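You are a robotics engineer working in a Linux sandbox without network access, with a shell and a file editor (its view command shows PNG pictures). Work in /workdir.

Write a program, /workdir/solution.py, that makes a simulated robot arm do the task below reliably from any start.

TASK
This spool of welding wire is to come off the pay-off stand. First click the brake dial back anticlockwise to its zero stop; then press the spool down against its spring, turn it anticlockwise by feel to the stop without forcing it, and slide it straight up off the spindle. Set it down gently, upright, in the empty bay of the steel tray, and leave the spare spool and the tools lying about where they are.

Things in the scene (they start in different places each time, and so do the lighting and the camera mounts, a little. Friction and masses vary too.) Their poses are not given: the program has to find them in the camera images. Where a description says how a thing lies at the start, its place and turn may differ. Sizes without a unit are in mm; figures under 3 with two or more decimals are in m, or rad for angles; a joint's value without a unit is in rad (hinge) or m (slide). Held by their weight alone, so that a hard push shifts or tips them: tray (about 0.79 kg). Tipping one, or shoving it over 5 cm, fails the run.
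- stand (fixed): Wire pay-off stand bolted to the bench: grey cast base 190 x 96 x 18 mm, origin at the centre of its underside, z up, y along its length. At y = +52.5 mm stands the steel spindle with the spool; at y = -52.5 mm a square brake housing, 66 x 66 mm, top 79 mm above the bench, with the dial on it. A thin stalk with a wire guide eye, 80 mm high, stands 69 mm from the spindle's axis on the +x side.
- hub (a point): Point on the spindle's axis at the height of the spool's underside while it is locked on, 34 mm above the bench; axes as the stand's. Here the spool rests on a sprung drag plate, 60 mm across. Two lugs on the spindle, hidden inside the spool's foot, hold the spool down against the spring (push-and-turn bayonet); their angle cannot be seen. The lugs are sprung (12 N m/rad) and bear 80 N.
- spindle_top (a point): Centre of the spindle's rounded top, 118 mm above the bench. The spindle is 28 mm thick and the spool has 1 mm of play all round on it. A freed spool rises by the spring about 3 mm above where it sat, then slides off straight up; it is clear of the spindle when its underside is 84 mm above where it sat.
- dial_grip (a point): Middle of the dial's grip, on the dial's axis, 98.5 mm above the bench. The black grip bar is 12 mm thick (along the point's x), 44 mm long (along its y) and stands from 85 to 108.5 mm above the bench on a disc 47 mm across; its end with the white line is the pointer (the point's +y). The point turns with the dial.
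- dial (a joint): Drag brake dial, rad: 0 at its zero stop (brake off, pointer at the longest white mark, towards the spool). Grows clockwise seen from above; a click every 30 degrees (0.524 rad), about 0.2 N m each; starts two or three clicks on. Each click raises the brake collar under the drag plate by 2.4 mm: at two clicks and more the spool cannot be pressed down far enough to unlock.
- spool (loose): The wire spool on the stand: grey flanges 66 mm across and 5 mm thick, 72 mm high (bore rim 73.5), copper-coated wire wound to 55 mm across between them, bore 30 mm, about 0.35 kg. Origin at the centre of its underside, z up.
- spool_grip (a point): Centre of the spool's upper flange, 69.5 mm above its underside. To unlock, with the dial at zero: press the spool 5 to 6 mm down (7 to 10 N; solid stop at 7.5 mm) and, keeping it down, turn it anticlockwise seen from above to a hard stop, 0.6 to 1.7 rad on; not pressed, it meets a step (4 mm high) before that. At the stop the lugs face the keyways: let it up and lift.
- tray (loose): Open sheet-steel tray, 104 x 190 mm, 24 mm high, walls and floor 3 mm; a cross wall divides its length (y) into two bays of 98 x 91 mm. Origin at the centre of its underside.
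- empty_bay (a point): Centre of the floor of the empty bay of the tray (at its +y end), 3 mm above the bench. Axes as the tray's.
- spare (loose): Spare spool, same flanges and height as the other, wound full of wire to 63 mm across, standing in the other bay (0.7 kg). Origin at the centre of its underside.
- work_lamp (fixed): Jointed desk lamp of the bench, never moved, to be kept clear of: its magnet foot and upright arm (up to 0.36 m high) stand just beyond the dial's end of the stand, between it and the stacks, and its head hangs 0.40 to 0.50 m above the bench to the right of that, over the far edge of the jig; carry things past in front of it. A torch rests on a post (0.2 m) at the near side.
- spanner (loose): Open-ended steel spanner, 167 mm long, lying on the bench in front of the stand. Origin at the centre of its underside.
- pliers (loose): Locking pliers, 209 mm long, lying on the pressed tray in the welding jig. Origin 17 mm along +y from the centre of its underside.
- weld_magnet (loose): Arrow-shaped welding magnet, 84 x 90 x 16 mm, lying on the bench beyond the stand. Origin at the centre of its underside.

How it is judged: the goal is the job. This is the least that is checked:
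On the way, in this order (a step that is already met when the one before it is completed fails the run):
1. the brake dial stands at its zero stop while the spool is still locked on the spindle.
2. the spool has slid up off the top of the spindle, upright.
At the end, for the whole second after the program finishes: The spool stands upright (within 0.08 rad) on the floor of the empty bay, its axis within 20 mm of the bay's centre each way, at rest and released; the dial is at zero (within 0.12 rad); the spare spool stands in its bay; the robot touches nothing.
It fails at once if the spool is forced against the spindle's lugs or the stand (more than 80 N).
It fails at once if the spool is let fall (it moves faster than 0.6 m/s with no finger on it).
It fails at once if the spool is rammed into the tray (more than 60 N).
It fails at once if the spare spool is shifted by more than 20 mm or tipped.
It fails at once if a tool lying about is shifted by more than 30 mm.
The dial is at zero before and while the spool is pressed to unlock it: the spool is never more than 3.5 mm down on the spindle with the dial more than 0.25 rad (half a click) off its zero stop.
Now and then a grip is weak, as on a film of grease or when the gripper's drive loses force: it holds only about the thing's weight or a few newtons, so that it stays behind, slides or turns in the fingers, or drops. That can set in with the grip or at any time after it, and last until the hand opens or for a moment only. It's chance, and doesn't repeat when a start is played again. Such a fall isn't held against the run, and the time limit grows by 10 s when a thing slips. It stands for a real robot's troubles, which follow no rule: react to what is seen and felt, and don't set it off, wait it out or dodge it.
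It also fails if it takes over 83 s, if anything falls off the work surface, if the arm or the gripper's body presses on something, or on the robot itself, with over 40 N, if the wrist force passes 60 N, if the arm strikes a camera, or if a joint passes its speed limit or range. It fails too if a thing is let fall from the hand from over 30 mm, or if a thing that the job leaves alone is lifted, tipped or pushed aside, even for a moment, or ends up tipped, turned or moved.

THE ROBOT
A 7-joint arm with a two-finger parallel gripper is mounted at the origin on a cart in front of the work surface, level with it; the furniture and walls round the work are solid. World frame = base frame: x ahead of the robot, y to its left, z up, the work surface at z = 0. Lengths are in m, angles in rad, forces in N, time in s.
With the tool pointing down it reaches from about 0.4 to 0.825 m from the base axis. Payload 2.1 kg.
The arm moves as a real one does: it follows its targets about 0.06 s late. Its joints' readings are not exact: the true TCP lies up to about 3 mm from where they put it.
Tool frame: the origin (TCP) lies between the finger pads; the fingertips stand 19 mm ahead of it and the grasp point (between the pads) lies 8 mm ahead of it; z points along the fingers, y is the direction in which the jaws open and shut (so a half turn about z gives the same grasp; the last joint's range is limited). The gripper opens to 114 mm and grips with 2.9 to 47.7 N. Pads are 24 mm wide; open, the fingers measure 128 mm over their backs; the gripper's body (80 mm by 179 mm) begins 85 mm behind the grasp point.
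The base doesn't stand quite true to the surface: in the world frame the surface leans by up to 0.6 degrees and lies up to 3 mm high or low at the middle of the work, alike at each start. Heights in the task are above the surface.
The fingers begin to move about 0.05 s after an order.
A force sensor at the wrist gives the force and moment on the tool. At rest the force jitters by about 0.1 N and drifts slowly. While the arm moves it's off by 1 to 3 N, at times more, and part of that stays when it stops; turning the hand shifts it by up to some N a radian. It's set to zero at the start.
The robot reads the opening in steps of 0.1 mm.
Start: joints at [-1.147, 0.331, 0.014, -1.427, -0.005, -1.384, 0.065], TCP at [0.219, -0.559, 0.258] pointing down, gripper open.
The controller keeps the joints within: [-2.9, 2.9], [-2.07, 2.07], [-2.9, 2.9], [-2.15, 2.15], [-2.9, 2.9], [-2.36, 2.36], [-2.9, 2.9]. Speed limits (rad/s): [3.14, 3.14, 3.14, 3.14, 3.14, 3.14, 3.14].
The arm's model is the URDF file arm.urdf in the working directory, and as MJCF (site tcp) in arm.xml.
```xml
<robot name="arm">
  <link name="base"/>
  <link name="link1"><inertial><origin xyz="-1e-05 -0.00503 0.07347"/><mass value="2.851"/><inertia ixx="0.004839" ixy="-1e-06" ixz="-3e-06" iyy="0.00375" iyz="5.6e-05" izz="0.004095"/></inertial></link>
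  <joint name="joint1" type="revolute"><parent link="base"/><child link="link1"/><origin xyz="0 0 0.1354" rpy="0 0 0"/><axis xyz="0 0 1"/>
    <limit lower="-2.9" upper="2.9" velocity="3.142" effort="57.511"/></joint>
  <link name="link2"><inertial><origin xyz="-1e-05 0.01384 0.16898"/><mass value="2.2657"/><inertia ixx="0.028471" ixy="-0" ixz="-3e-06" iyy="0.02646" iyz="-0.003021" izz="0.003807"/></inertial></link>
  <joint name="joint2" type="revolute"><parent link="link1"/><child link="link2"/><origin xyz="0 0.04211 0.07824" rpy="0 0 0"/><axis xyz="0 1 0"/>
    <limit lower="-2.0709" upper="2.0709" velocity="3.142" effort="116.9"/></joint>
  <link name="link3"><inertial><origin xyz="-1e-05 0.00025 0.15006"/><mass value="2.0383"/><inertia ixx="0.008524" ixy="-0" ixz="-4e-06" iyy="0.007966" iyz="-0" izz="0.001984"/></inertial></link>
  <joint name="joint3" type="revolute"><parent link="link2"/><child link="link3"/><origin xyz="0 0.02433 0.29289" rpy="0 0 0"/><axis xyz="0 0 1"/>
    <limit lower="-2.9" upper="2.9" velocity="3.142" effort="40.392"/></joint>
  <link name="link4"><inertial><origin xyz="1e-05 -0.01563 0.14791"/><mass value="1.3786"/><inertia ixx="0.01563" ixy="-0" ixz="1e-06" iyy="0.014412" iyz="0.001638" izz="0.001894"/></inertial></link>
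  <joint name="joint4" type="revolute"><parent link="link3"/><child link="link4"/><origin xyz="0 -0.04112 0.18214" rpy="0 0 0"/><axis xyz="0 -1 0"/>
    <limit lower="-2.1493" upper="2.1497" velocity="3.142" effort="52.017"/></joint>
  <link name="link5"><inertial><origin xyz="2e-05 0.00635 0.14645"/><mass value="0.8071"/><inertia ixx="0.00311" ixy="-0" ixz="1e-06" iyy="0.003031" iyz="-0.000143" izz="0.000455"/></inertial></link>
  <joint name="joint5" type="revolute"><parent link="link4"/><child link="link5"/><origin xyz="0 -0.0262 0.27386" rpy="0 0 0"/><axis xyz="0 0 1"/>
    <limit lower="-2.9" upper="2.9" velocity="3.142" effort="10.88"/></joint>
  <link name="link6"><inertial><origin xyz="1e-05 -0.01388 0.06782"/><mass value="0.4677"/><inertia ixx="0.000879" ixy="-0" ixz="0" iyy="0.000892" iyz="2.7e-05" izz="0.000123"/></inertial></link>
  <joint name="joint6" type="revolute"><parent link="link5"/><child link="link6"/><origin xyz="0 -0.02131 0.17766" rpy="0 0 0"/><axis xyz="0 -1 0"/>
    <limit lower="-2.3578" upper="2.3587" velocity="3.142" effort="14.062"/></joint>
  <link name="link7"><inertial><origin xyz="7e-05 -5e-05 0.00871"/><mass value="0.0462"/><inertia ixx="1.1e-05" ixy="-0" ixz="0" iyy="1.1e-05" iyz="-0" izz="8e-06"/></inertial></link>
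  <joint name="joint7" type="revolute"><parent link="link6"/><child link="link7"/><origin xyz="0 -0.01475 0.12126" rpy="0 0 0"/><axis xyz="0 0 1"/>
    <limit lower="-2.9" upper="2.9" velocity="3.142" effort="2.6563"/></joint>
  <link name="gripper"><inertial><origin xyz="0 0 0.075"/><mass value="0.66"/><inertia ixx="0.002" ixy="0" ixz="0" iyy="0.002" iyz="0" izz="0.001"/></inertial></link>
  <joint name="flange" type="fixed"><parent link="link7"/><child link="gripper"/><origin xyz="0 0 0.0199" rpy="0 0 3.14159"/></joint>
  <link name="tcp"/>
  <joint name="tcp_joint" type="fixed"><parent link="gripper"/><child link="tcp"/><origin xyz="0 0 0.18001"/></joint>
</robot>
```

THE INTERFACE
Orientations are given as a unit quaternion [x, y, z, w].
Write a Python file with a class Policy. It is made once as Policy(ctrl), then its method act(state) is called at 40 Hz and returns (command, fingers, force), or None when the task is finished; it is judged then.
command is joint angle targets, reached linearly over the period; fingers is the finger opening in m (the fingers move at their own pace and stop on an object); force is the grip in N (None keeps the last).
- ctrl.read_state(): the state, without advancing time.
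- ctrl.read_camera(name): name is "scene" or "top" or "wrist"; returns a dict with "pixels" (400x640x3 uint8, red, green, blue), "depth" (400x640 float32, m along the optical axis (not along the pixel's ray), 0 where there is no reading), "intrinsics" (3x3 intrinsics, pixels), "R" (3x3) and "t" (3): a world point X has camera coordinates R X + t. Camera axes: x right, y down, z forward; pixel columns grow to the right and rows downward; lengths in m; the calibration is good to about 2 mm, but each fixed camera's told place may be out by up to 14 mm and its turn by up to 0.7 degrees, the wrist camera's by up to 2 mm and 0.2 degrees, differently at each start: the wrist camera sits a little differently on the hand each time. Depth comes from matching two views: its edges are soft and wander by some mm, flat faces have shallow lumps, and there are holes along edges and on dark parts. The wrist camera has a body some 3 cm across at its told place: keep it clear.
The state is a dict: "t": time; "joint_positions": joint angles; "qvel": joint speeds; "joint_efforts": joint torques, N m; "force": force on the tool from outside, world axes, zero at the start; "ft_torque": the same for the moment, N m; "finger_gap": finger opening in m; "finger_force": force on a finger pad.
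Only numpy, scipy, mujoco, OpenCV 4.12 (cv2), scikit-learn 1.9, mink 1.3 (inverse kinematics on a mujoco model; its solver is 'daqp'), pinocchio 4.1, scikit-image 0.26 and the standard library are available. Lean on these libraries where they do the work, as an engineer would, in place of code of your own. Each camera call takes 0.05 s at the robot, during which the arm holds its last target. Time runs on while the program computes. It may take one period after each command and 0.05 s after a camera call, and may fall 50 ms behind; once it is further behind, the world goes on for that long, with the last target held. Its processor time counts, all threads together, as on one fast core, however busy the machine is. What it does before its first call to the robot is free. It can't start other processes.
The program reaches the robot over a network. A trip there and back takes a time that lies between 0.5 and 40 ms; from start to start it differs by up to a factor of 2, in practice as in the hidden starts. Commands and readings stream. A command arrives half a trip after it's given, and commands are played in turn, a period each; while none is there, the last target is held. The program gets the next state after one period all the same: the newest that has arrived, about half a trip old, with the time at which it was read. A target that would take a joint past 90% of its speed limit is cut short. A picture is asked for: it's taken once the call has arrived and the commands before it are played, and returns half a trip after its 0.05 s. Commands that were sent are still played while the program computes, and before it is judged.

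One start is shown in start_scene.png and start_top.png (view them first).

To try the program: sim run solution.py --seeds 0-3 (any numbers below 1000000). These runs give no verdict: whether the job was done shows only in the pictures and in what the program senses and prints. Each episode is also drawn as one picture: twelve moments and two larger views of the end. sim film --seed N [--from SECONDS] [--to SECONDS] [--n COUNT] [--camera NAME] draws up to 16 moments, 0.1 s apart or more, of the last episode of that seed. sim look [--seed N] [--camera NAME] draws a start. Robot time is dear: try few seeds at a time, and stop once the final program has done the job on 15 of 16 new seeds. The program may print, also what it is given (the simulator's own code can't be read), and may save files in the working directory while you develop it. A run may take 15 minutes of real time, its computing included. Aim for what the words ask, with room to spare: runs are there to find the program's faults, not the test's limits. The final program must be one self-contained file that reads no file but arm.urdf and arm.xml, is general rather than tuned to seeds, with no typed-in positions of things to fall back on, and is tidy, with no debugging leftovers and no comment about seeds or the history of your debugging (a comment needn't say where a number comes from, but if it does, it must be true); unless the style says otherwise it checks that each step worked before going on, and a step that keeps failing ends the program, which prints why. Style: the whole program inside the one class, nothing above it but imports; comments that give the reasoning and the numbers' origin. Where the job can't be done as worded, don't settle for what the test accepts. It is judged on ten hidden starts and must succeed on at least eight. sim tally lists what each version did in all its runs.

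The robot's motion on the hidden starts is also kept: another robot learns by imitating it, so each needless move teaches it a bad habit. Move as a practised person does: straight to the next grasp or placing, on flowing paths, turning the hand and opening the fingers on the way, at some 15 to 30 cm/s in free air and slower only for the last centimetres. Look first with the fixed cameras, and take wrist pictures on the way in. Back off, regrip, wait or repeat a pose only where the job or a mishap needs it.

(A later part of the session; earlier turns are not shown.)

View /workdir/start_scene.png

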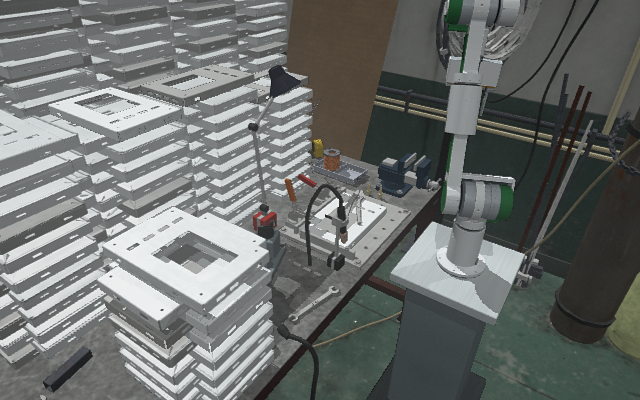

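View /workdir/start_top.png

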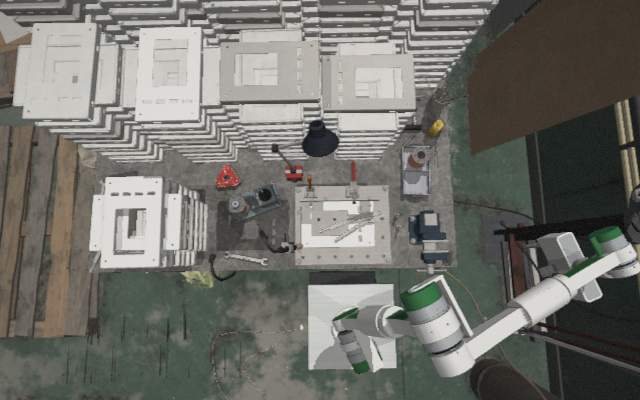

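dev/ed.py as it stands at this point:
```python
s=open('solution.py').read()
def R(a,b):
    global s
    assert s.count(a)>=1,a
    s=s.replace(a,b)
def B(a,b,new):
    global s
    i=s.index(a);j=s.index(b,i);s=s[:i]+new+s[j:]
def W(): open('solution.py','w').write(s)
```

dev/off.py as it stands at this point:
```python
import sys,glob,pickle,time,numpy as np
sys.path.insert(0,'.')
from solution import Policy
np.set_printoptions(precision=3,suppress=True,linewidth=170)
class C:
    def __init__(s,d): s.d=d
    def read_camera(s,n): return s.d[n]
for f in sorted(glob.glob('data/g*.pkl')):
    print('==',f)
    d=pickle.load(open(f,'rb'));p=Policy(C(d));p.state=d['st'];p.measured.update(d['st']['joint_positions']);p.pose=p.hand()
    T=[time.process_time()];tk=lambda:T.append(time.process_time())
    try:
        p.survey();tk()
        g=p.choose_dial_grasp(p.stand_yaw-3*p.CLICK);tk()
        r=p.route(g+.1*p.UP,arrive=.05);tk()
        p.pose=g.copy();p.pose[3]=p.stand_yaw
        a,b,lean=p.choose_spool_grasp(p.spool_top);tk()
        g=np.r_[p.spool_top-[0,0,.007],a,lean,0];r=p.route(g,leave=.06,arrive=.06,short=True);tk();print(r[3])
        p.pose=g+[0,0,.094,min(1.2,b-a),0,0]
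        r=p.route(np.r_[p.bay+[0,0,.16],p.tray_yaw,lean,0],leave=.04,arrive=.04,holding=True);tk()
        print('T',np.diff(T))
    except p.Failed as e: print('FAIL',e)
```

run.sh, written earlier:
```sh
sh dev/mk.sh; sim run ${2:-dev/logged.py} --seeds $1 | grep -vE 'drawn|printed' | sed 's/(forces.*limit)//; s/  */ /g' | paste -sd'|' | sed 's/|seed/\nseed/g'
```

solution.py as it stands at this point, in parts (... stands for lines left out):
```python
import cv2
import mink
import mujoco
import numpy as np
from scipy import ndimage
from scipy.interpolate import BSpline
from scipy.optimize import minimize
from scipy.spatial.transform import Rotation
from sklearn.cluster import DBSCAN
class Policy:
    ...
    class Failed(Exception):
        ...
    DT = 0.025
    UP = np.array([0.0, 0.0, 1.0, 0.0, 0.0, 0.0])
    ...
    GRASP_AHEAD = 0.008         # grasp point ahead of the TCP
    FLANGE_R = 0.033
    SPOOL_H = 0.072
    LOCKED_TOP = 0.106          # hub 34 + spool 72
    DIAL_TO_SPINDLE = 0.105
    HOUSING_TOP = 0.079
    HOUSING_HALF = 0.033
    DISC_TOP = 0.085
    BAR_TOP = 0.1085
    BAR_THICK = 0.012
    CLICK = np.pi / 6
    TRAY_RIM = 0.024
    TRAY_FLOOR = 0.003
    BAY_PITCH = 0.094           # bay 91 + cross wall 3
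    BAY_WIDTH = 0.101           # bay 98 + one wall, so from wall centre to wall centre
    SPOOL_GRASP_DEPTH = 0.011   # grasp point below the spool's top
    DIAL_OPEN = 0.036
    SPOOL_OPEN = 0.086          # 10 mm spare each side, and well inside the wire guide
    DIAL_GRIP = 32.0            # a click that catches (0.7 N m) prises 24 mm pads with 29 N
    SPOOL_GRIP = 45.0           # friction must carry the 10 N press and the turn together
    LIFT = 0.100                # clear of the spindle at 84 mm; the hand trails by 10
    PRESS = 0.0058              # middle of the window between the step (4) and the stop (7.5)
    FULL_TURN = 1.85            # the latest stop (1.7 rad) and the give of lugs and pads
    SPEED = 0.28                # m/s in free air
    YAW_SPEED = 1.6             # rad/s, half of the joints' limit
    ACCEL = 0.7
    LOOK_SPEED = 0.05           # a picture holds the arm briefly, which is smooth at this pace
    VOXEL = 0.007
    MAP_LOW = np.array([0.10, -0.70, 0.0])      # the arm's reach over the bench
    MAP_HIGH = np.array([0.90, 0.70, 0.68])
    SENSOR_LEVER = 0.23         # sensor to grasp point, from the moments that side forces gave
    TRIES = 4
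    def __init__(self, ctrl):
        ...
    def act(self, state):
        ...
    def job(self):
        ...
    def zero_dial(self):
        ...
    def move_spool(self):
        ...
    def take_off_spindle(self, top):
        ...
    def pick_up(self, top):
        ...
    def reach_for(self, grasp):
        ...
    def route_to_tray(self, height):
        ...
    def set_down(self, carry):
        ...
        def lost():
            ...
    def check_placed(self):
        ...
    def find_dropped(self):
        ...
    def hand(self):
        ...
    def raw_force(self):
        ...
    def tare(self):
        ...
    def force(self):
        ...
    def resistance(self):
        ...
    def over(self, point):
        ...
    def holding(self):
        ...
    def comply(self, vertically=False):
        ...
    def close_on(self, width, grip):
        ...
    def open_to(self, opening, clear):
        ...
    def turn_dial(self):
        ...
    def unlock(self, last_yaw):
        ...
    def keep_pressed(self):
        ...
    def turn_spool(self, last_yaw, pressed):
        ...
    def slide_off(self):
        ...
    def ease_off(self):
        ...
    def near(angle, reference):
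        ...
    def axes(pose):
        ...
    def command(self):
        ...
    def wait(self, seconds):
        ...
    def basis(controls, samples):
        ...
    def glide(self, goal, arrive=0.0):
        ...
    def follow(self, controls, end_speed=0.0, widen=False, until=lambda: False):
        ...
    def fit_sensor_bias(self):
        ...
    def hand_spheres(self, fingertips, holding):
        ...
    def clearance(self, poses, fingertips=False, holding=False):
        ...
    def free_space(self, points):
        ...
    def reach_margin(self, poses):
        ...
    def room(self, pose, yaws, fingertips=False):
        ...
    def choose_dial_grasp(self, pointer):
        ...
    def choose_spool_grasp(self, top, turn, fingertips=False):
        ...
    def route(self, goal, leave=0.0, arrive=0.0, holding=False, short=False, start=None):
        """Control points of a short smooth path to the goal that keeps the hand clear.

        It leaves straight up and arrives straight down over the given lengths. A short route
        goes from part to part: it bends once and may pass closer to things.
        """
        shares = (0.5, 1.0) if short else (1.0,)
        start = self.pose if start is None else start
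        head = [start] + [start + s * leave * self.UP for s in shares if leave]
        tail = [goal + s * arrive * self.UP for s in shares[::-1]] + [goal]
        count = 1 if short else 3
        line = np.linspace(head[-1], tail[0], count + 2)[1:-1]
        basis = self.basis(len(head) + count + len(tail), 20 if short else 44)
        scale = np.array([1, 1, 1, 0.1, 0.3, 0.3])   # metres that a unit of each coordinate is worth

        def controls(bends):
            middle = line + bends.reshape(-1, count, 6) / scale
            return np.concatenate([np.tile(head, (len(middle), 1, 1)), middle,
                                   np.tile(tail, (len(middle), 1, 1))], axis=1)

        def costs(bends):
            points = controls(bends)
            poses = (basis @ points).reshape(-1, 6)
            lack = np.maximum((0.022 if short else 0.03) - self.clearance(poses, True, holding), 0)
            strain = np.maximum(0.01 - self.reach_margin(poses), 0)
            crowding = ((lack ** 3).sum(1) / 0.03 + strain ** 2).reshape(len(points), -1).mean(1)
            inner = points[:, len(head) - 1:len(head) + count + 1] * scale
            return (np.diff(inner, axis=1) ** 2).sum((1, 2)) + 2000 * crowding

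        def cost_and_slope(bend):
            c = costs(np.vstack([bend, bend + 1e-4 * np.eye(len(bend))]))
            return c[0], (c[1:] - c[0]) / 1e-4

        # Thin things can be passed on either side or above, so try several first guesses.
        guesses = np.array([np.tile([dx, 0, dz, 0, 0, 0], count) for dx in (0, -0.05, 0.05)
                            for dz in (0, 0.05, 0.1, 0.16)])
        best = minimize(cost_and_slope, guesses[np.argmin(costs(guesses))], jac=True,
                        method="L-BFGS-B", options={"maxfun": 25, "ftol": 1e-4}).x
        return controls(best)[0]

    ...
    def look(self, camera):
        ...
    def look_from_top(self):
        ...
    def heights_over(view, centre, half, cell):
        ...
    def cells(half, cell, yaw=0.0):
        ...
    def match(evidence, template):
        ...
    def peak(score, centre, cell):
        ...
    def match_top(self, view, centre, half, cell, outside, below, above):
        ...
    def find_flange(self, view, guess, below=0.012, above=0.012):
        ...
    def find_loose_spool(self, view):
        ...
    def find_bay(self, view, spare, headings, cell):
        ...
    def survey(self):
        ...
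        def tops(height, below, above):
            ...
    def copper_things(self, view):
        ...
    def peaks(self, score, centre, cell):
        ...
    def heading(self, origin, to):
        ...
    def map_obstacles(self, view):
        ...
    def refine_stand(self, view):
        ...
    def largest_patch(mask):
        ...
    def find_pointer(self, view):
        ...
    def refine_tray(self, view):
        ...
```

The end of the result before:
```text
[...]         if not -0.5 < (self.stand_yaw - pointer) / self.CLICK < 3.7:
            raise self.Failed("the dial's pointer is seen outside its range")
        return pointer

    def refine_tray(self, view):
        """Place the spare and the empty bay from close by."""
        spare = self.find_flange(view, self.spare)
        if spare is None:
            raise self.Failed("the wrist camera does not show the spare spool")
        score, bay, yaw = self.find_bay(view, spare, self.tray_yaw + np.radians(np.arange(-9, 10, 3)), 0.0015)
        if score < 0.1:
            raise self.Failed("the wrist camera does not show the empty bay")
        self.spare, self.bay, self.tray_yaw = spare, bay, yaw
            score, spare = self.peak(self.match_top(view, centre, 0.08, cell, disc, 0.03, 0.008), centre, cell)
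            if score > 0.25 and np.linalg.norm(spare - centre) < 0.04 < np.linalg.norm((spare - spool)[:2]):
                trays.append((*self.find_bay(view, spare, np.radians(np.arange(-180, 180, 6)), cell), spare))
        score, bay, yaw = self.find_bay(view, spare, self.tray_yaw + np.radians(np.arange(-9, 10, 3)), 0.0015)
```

```bash
cd /workdir; cat > dev/ed7.py <<'E'
from ed import *
B("        # The pointer starts two or three","        self.fit_sensor_bias()",'''        self.opening = 0.07     # wide enough not to hide the housing from the wrist camera
        # Until the wrist camera has corrected it, the map may be out by 2 cm: keep further off.
        approach = self.route(self.choose_lookout(), margin=0.05, arrive=0.04)
        yield from self.follow(approach, self.LOOK_SPEED)
''')
R("    def choose_spool_grasp(",'''    def choose_lookout(self):
        """A roomy pose 10 cm over the dial, from which the wrist camera sees the whole stand."""
        # The pointer starts two or three clicks on; come in half-way between the two.
        above = self.choose_dial_grasp(self.stand_yaw - 2.5 * self.CLICK) + 0.10 * self.UP
        steps = np.linspace(-0.03, 0.03, 7)
        shifts = np.array([(dx, dy, 0, 0, 0, 0) for dx in steps for dy in steps])
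        room = np.minimum(self.clearance(above + shifts, fingertips=True).min(1), 0.045)
        return above + shifts[np.argmax(room - 0.3 * np.linalg.norm(shifts, axis=1))]

    def choose_spool_grasp(''')
R("def route(self, goal, leave=0.0,","def route(self, goal, margin, leave=0.0,")
R("that keeps the hand clear.","that keeps the hand a margin clear.")
R("it bends once and may pass closer to things.","it has one free control point instead of three.")
R("(0.022 if short else 0.03) - self","margin - self")
R("(lack ** 3).sum(1) / 0.03","(lack ** 3).sum(1) / margin")
R('''            yield from self.follow(self.route(grasp, leave, arrive=0.06, short=True), widen=True)''','''            hop = self.route(grasp, margin=0.022, leave=leave, arrive=0.06, short=True)
            yield from self.follow(hop, widen=True)''')
B("        above = self.SPOOL_H - self.SPOOL_GRASP_DEPTH + 0.095","    def set_down",'''        hover = self.resting_pose(self.pose[4]) + 0.09 * self.UP
        return self.route(hover, margin=0.03, leave=0.04, arrive=0.04, holding=True, start=start)

    def resting_pose(self, lean):
        """The hand's pose with the spool on the bay's floor; the jaws open across the tray."""
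        height = self.TRAY_FLOOR + self.SPOOL_H - self.SPOOL_GRASP_DEPTH
        return np.r_[self.bay + [0, 0, height], self.tray_yaw, lean, 0]

''')
B("        # See where the spool really sits","        while not lost()",'''        rest = self.resting_pose(self.pose[4])
        # See where the spool really sits in the fingers: it may have slid down them.
        gripped = self.hand()[:3] + [0, 0, self.SPOOL_GRASP_DEPTH]
        top = self.find_flange(view, gripped, below=0.025, above=0.006)
        if top is not None:
            rest[:3] += gripped - top

        creep = 0.018           # with the arm's 3.5 N/mm and 0.1 s of delay, a touch of 6 N
        self.tare()
        if (yield from self.follow(self.glide(rest + 0.007 * self.UP, arrive=0.05), creep,
                                   until=lambda: lost() or self.force()[2] > 8.0)):
            self.tare()         # still in the air: drop the error that the fast move left
''')
R("        for attempt in range(2 * self.TRIES):","        for _ in range(2 * self.TRIES):")
R("            for n in (24, 20, 16, 13, 9) if turn","""            # The lean stays until the spool is set down, so it must suit the tray too.
            room = np.minimum(room, self.room(self.resting_pose(lean), [self.tray_yaw]) + 0.005)
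            for n in (24, 20, 16, 13, 9) if turn""")
R("                travel = (first - self.pose[3]) ** 2 + pull_to_tray * (first + 1.15 - self.tray_yaw) ** 2\n","                stop = first + 1.15     # half-way between the earliest and the latest\n                travel = (first - self.pose[3]) ** 2 + pull_to_tray * (stop - self.tray_yaw) ** 2\n")
R("# With friction a click takes up to 0.5 N m. Past","# A click that catches takes up to 0.8 N m. Past")
R("# a click that catches (0.7 N m) prises 24 mm pads with 29 N","# a torque of 0.7 N m prises 24 mm pads apart with 29 N")
R("        wrist = poses[:, :3] - 0.329","        # From the arm's model: joint 6 is 0.329 behind the grasp point, joint 2 is 0.214 high.\n        wrist = poses[:, :3] - 0.329")
R('''            score, spare = self.peak(self.match_top(view, centre, 0.08, cell, disc, 0.03, 0.008), centre, cell)
            if score > 0.25 and np.linalg.norm(spare - centre) < 0.04 < np.linalg.norm((spare - spool)[:2]):
                trays.append((*self.find_bay(view, spare, np.radians(np.arange(-180, 180, 6)), cell), spare))
''','''            flanges = self.match_top(view, centre, 0.08, cell, disc, 0.03, 0.008)
            score, spare = self.peak(flanges, centre, cell)
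            on_stand = np.linalg.norm((spare - spool)[:2]) < 0.05
            if score > 0.25 and np.linalg.norm(spare - centre) < 0.04 and not on_stand:
                headings = np.radians(np.arange(-180, 180, 6))
                trays.append((*self.find_bay(view, spare, headings, cell), spare))
''')
R('''        if spare is None:
            raise self.Failed("the wrist camera does not show the spare spool")
        score, bay, yaw = self.find_bay(view, spare, self.tray_yaw + np.radians(np.arange(-9, 10, 3)), 0.0015)
''','''        if spare is None:       # a leaning hand may have it at the picture's edge
            spare = self.spare
        headings = self.tray_yaw + np.radians(np.arange(-9, 10, 3))
        score, bay, yaw = self.find_bay(view, spare, headings, 0.0015)
''')
W()
E
python dev/ed7.py; cat > dev/off.py <<'E'
import sys,glob,pickle,time,numpy as np
sys.path.insert(0,'.')
from solution import Policy
np.set_printoptions(precision=2,suppress=True,linewidth=170)
class C:
    def __init__(s,d): s.d=d
    def read_camera(s,n): return s.d[n]
def ev(p,r,**k):
    P=p.basis(len(r),150)@r;L=np.linalg.norm(np.diff(P[:,:3],axis=0),axis=1).sum()
    return '%3.0fmm/%.2f'%(p.clearance(P,**k).min()*1000,L)
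for f in sorted(glob.glob('data/g*.pkl')):
    d=pickle.load(open(f,'rb'));p=Policy(C(d));p.state=d['st'];p.measured.update(d['st']['joint_positions']);p.pose=p.hand()
    p.survey();h=p.choose_lookout();o=[f[5:],'off',(h[:2]-p.dial[:2])*100,'appr',ev(p,p.route(h,.05,arrive=.04),fingertips=True)];p.pose=h
    for c in (2,3):
        g=p.choose_dial_grasp(p.stand_yaw-c*p.CLICK);o+=['down',ev(p,p.glide(g,.04))]
    o+=['sweep %.0f'%(p.room(g,np.linspace(g[3],p.stand_yaw,30)).min()*1000)]
    p.pose=g.copy();p.pose[3]=p.stand_yaw
    g,b=p.choose_spool_grasp(p.locked_top,p.FULL_TURN);o+=['hop',ev(p,p.route(g,.022,leave=.06,arrive=.06,short=True)),g[3:5],'%.2f'%(b-g[3]),'%.0f'%(p.room(g,np.linspace(g[3],b,30)).min()*1000)]
    for t in (.6,1.7):
        p.pose=g+[0,0,0,min(t,b-g[3]),0,0];o+=['carry',ev(p,p.route_to_tray(g[2]+.1),fingertips=True,holding=True)]
    o+=['tray',np.array([p.room(p.resting_pose(l),[p.tray_yaw])[0] for l in (0,-.2,-.4)])*1000//1]
    print(*o)
E
OMP_NUM_THREADS=1 python dev/off.py
```

```text
g0.pkl off [0. 0.] appr  44mm/0.96 down  44mm/0.10 down  41mm/0.10 sweep 21 hop  23mm/0.20 [ 0.68 -0.3 ] 1.85 19 carry  11mm/0.75 carry  11mm/0.75 tray [62. 78. 62.]
g02902.pkl off [-1.  0.] appr  44mm/0.86 down  21mm/0.10 down  26mm/0.10 sweep 10 hop  10mm/0.22 [0.91 0.  ] 1.85 26 carry  11mm/0.68 carry  11mm/0.67 tray [65. 48. 29.]
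g05608.pkl off [0. 0.] appr  44mm/0.90 down  42mm/0.10 down  41mm/0.10 sweep 22 hop  19mm/0.20 [0.84 0.  ] 1.85 26 carry  11mm/0.71 carry  11mm/0.71 tray [61. 42. 23.]
g05850.pkl off [0. 0.] appr  42mm/0.86 down  26mm/0.10 down  37mm/0.10 sweep 16 hop  21mm/0.20 [-0.3  0. ] 1.85 23 carry  11mm/0.65 carry  11mm/0.65 tray [57. 68. 47.]
g06583.pkl off [0. 0.] appr  44mm/0.85 down  27mm/0.10 down  37mm/0.10 sweep 19 hop  23mm/0.20 [0.94 0.  ] 1.85 21 carry  11mm/0.66 carry  11mm/0.66 tray [64. 76. 59.]
g1.pkl off [0. 1.] appr  41mm/0.87 down  42mm/0.10 down  25mm/0.10 sweep 16 hop  16mm/0.20 [0.6 0. ] 1.85 24 carry  11mm/0.67 carry  11mm/0.67 tray [72. 56. 36.]
g14032.pkl off [-3.  0.] appr  47mm/0.87 down  17mm/0.11 down  28mm/0.11 sweep 17 hop  22mm/0.20 [1.07 0.  ] 1.85 20 carry   6mm/0.68 carry   6mm/0.68 tray [67. 70. 50.]
g15246.pkl off [-1.  0.] appr  44mm/0.85 down  20mm/0.10 down  37mm/0.10 sweep 16 hop  22mm/0.20 [-0.21  0.  ] 1.85 20 carry  11mm/0.66 carry  11mm/0.66 tray [67. 69. 50.]
g19379.pkl off [0. 0.] appr  40mm/0.92 down  30mm/0.10 down  32mm/0.10 sweep 22 hop  20mm/0.20 [ 0.62 -0.2 ] 1.85 20 carry  11mm/0.73 carry  11mm/0.73 tray [66. 69. 51.]
g2.pkl off [0. 0.] appr  42mm/0.86 down  32mm/0.10 down  24mm/0.10 sweep 22 hop  18mm/0.20 [-0.14  0.  ] 1.85 23 carry  11mm/0.65 carry  11mm/0.65 tray [72. 62. 40.]
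g21022.pkl off [0. 0.] appr  41mm/0.91 down  40mm/0.10 down  40mm/0.10 sweep 23 hop  23mm/0.20 [0.96 0.  ] 1.85 22 carry  11mm/0.74 carry  11mm/0.74 tray [70. 63. 41.]
g24036.pkl off [-1.  0.] appr  44mm/0.90 down  23mm/0.10 down  35mm/0.10 sweep 15 hop  25mm/0.21 [0.34 0.  ] 1.85 25 carry  11mm/0.72 carry  11mm/0.72 tray [69. 58. 37.]
g3.pkl off [0. 0.] appr  41mm/0.84 down  30mm/0.10 down  40mm/0.10 sweep 24 hop  20mm/0.21 [-0.21  0.  ] 1.85 21 carry  11mm/0.64 carry  11mm/0.64 tray [51. 78. 61.]
g4.pkl off [-1.  0.] appr  38mm/0.96 down  35mm/0.10 down  21mm/0.10 sweep 17 hop  17mm/0.21 [ 0.86 -0.1 ] 1.85 25 carry  11mm/0.77 carry  11mm/0.77 tray [69. 67. 49.]
g40572.pkl off [-1.  0.] appr  43mm/0.86 down  21mm/0.10 down  29mm/0.10 sweep 14 hop  15mm/0.20 [0.7 0. ] 1.85 23 carry   4mm/0.66 carry   4mm/0.66 tray [72. 75. 55.]
g45116.pkl off [-2.  1.] appr  39mm/0.94 down  32mm/0.10 down  10mm/0.10 sweep 7 hop   7mm/0.36 [0.7 0. ] 1.85 21 carry   6mm/0.71 carry   6mm/0.70 tray [64. 75. 57.]
g5.pkl off [0. 0.] appr  46mm/0.95 down  46mm/0.10 down  39mm/0.10 sweep 16 hop  16mm/0.20 [ 0.7 -0.4] 1.85 17 carry   5mm/0.77 carry   5mm/0.77 tray [71. 57. 37.]
g57278.pkl off [0. 0.] appr  45mm/0.92 down  41mm/0.10 down  40mm/0.10 sweep 25 hop  27mm/0.20 [ 0.72 -0.1 ] 1.85 26 carry   5mm/0.71 carry   5mm/0.71 tray [ 63.  45. -50.]
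g58761.pkl off [-3.  1.] appr  42mm/0.89 down  18mm/0.11 down  25mm/0.11 sweep 17 hop  23mm/0.20 [1.11 0.  ] 1.85 18 carry  11mm/0.63 carry  11mm/0.63 tray [68. 48. 27.]
g84143.pkl off [0. 0.] appr  42mm/0.89 down  24mm/0.10 down  33mm/0.10 sweep 12 hop  12mm/0.21 [0.25 0.  ] 1.85 21 carry  11mm/0.73 carry  11mm/0.73 tray [70. 63. 46.]
g88507.pkl off [0. 0.] appr  46mm/0.90 down  39mm/0.10 down  46mm/0.10 sweep 17 hop  17mm/0.21 [0.19 0.  ] 1.85 24 carry   5mm/0.69 carry   5mm/0.69 tray [59. 69. 48.]
g90360.pkl off [-3.  0.] appr  46mm/0.87 down  15mm/0.10 down  28mm/0.11 sweep 12 hop  22mm/0.20 [1.09 0.  ] 1.85 18 carry   4mm/0.68 carry   4mm/0.68 tray [73. 56. 36.]
```

```bash
cd /workdir; cat > dev/ed8.py <<'E'
from ed import *
B("        best = minimize(","        return controls(best)",'''        stray = 0.05 if short else 0.25         # how far a bend may go from the straight line
        guesses = np.clip(guesses, -stray, stray)
        best = minimize(cost_and_slope, guesses[np.argmin(costs(guesses))], jac=True,
                        method="L-BFGS-B", bounds=[(-stray, stray)] * (6 * count),
                        options={"maxfun": 25, "ftol": 1e-4}).x
''')
W()
E
python dev/ed8.py; sed -i 's/return .%3.0fmm\/%.2f.%(p.clearance(P,\*\*k).min()/return "%3.0fmm\/%.2f"%(p.clearance(P[15:] if k.get("holding") else P,**k).min()/' dev/off.py; OMP_NUM_THREADS=1 python dev/off.py | sed 's/off.*appr/appr/; s/down.*hop/hop/; s/tray.*//'; sh dev/run.sh 100-107 solution.py
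```

```text
g0.pkl appr  44mm/0.96 hop  23mm/0.20 [ 0.68 -0.3 ] 1.85 19 carry  28mm/0.75 carry  26mm/0.75 
g02902.pkl appr  44mm/0.86 hop  10mm/0.22 [0.91 0.  ] 1.85 26 carry  26mm/0.68 carry  28mm/0.67 
g05608.pkl appr  45mm/0.90 hop  21mm/0.21 [0.84 0.  ] 1.85 26 carry  26mm/0.71 carry  26mm/0.71 
g05850.pkl appr  42mm/0.86 hop  21mm/0.20 [-0.3  0. ] 1.85 23 carry  26mm/0.65 carry  26mm/0.65 
g06583.pkl appr  44mm/0.85 hop  21mm/0.20 [0.94 0.  ] 1.85 21 carry  25mm/0.66 carry  26mm/0.66 
g1.pkl appr  41mm/0.87 hop  16mm/0.20 [0.6 0. ] 1.85 24 carry  27mm/0.67 carry  28mm/0.67 
g14032.pkl appr  47mm/0.87 hop  22mm/0.20 [1.07 0.  ] 1.85 20 carry  27mm/0.68 carry  26mm/0.68 
g15246.pkl appr  44mm/0.85 hop  24mm/0.20 [-0.21  0.  ] 1.85 20 carry  26mm/0.66 carry  29mm/0.66 
g19379.pkl appr  40mm/0.92 hop  20mm/0.20 [ 0.62 -0.2 ] 1.85 20 carry  26mm/0.73 carry  27mm/0.73 
g2.pkl appr  42mm/0.86 hop  17mm/0.20 [-0.14  0.  ] 1.85 23 carry  27mm/0.65 carry  26mm/0.65 
g21022.pkl appr  41mm/0.91 hop  23mm/0.20 [0.96 0.  ] 1.85 22 carry  29mm/0.74 carry  29mm/0.74 
g24036.pkl appr  45mm/0.90 hop  25mm/0.21 [0.34 0.  ] 1.85 25 carry  29mm/0.72 carry  26mm/0.72 
g3.pkl appr  41mm/0.84 hop  21mm/0.21 [-0.21  0.  ] 1.85 21 carry  25mm/0.64 carry  25mm/0.64 
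g4.pkl appr  38mm/0.96 hop  17mm/0.21 [ 0.86 -0.1 ] 1.85 25 carry  26mm/0.77 carry  26mm/0.77 
g40572.pkl appr  43mm/0.86 hop  15mm/0.20 [0.7 0. ] 1.85 23 carry  26mm/0.66 carry  26mm/0.66 
g45116.pkl appr  39mm/0.94 hop   7mm/0.24 [0.7 0. ] 1.85 21 carry  24mm/0.70 carry  23mm/0.70 
g5.pkl appr  46mm/0.95 hop  16mm/0.20 [ 0.7 -0.4] 1.85 17 carry  31mm/0.77 carry  27mm/0.77 
g57278.pkl appr  45mm/0.92 hop  27mm/0.20 [ 0.72 -0.1 ] 1.85 26 carry  27mm/0.71 carry  26mm/0.71 
g58761.pkl appr  41mm/0.89 hop  23mm/0.20 [1.11 0.  ] 1.85 18 carry  30mm/0.63 carry  29mm/0.63 
g84143.pkl appr  42mm/0.89 hop  12mm/0.21 [0.25 0.  ] 1.85 21 carry  29mm/0.73 carry  27mm/0.73 
g88507.pkl appr  45mm/0.90 hop  17mm/0.21 [0.19 0.  ] 1.85 24 carry  25mm/0.69 carry  25mm/0.69 
g90360.pkl appr  46mm/0.87 hop  22mm/0.20 [1.09 0.  ] 1.85 18 carry  27mm/0.68 carry  27mm/0.68 
seed 100: ran (22.03 s, 0.66 s of it while the program computed)| peaks : {'wrist_N': 10.61, 'joint_speed': 0.57}| Done at 20.7 s: the dial is at zero and the spool is in its bay.
seed 101: ran (21.97 s, 0.7 s of it while the program computed)| peaks : {'wrist_N': 9.78, 'joint_speed': 0.56}| Done at 20.6 s: the dial is at zero and the spool is in its bay.
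seed 102: ran (21.82 s, 0.72 s of it while the program computed)| peaks : {'wrist_N': 9.63, 'joint_speed': 0.61}| Done at 20.5 s: the dial is at zero and the spool is in its bay.
seed 103: ran (22.19 s, 0.58 s of it while the program computed)| peaks : {'wrist_N': 9.17, 'joint_speed': 0.87}| Done at 20.8 s: the dial is at zero and the spool is in its bay.
seed 104: ran (27.06 s, 0.51 s of it while the program computed)| peaks : {'wrist_N': 10.2, 'joint_speed': 0.55}| The fingers slid down the spool; gripping again.| No stop within this stroke; gripping again for another.| Done at 25.7 s: the dial is at zero and the spool is in its bay.
seed 105: ran (21.35 s, 0.53 s of it while the program computed)| peaks : {'wrist_N': 9.93, 'joint_speed': 0.61}| Done at 20.0 s: the dial is at zero and the spool is in its bay.
seed 106: ran (21.44 s, 0.54 s of it while the program computed)| peaks : {'wrist_N': 9.07, 'joint_speed': 0.57}| Done at 20.1 s: the dial is at zero and the spool is in its bay.
seed 107: ran (21.05 s, 0.53 s of it while the program computed)| peaks : {'wrist_N': 9.32, 'joint_speed': 0.68}| Done at 19.7 s: the dial is at zero and the spool is in its bay.|8 run
```

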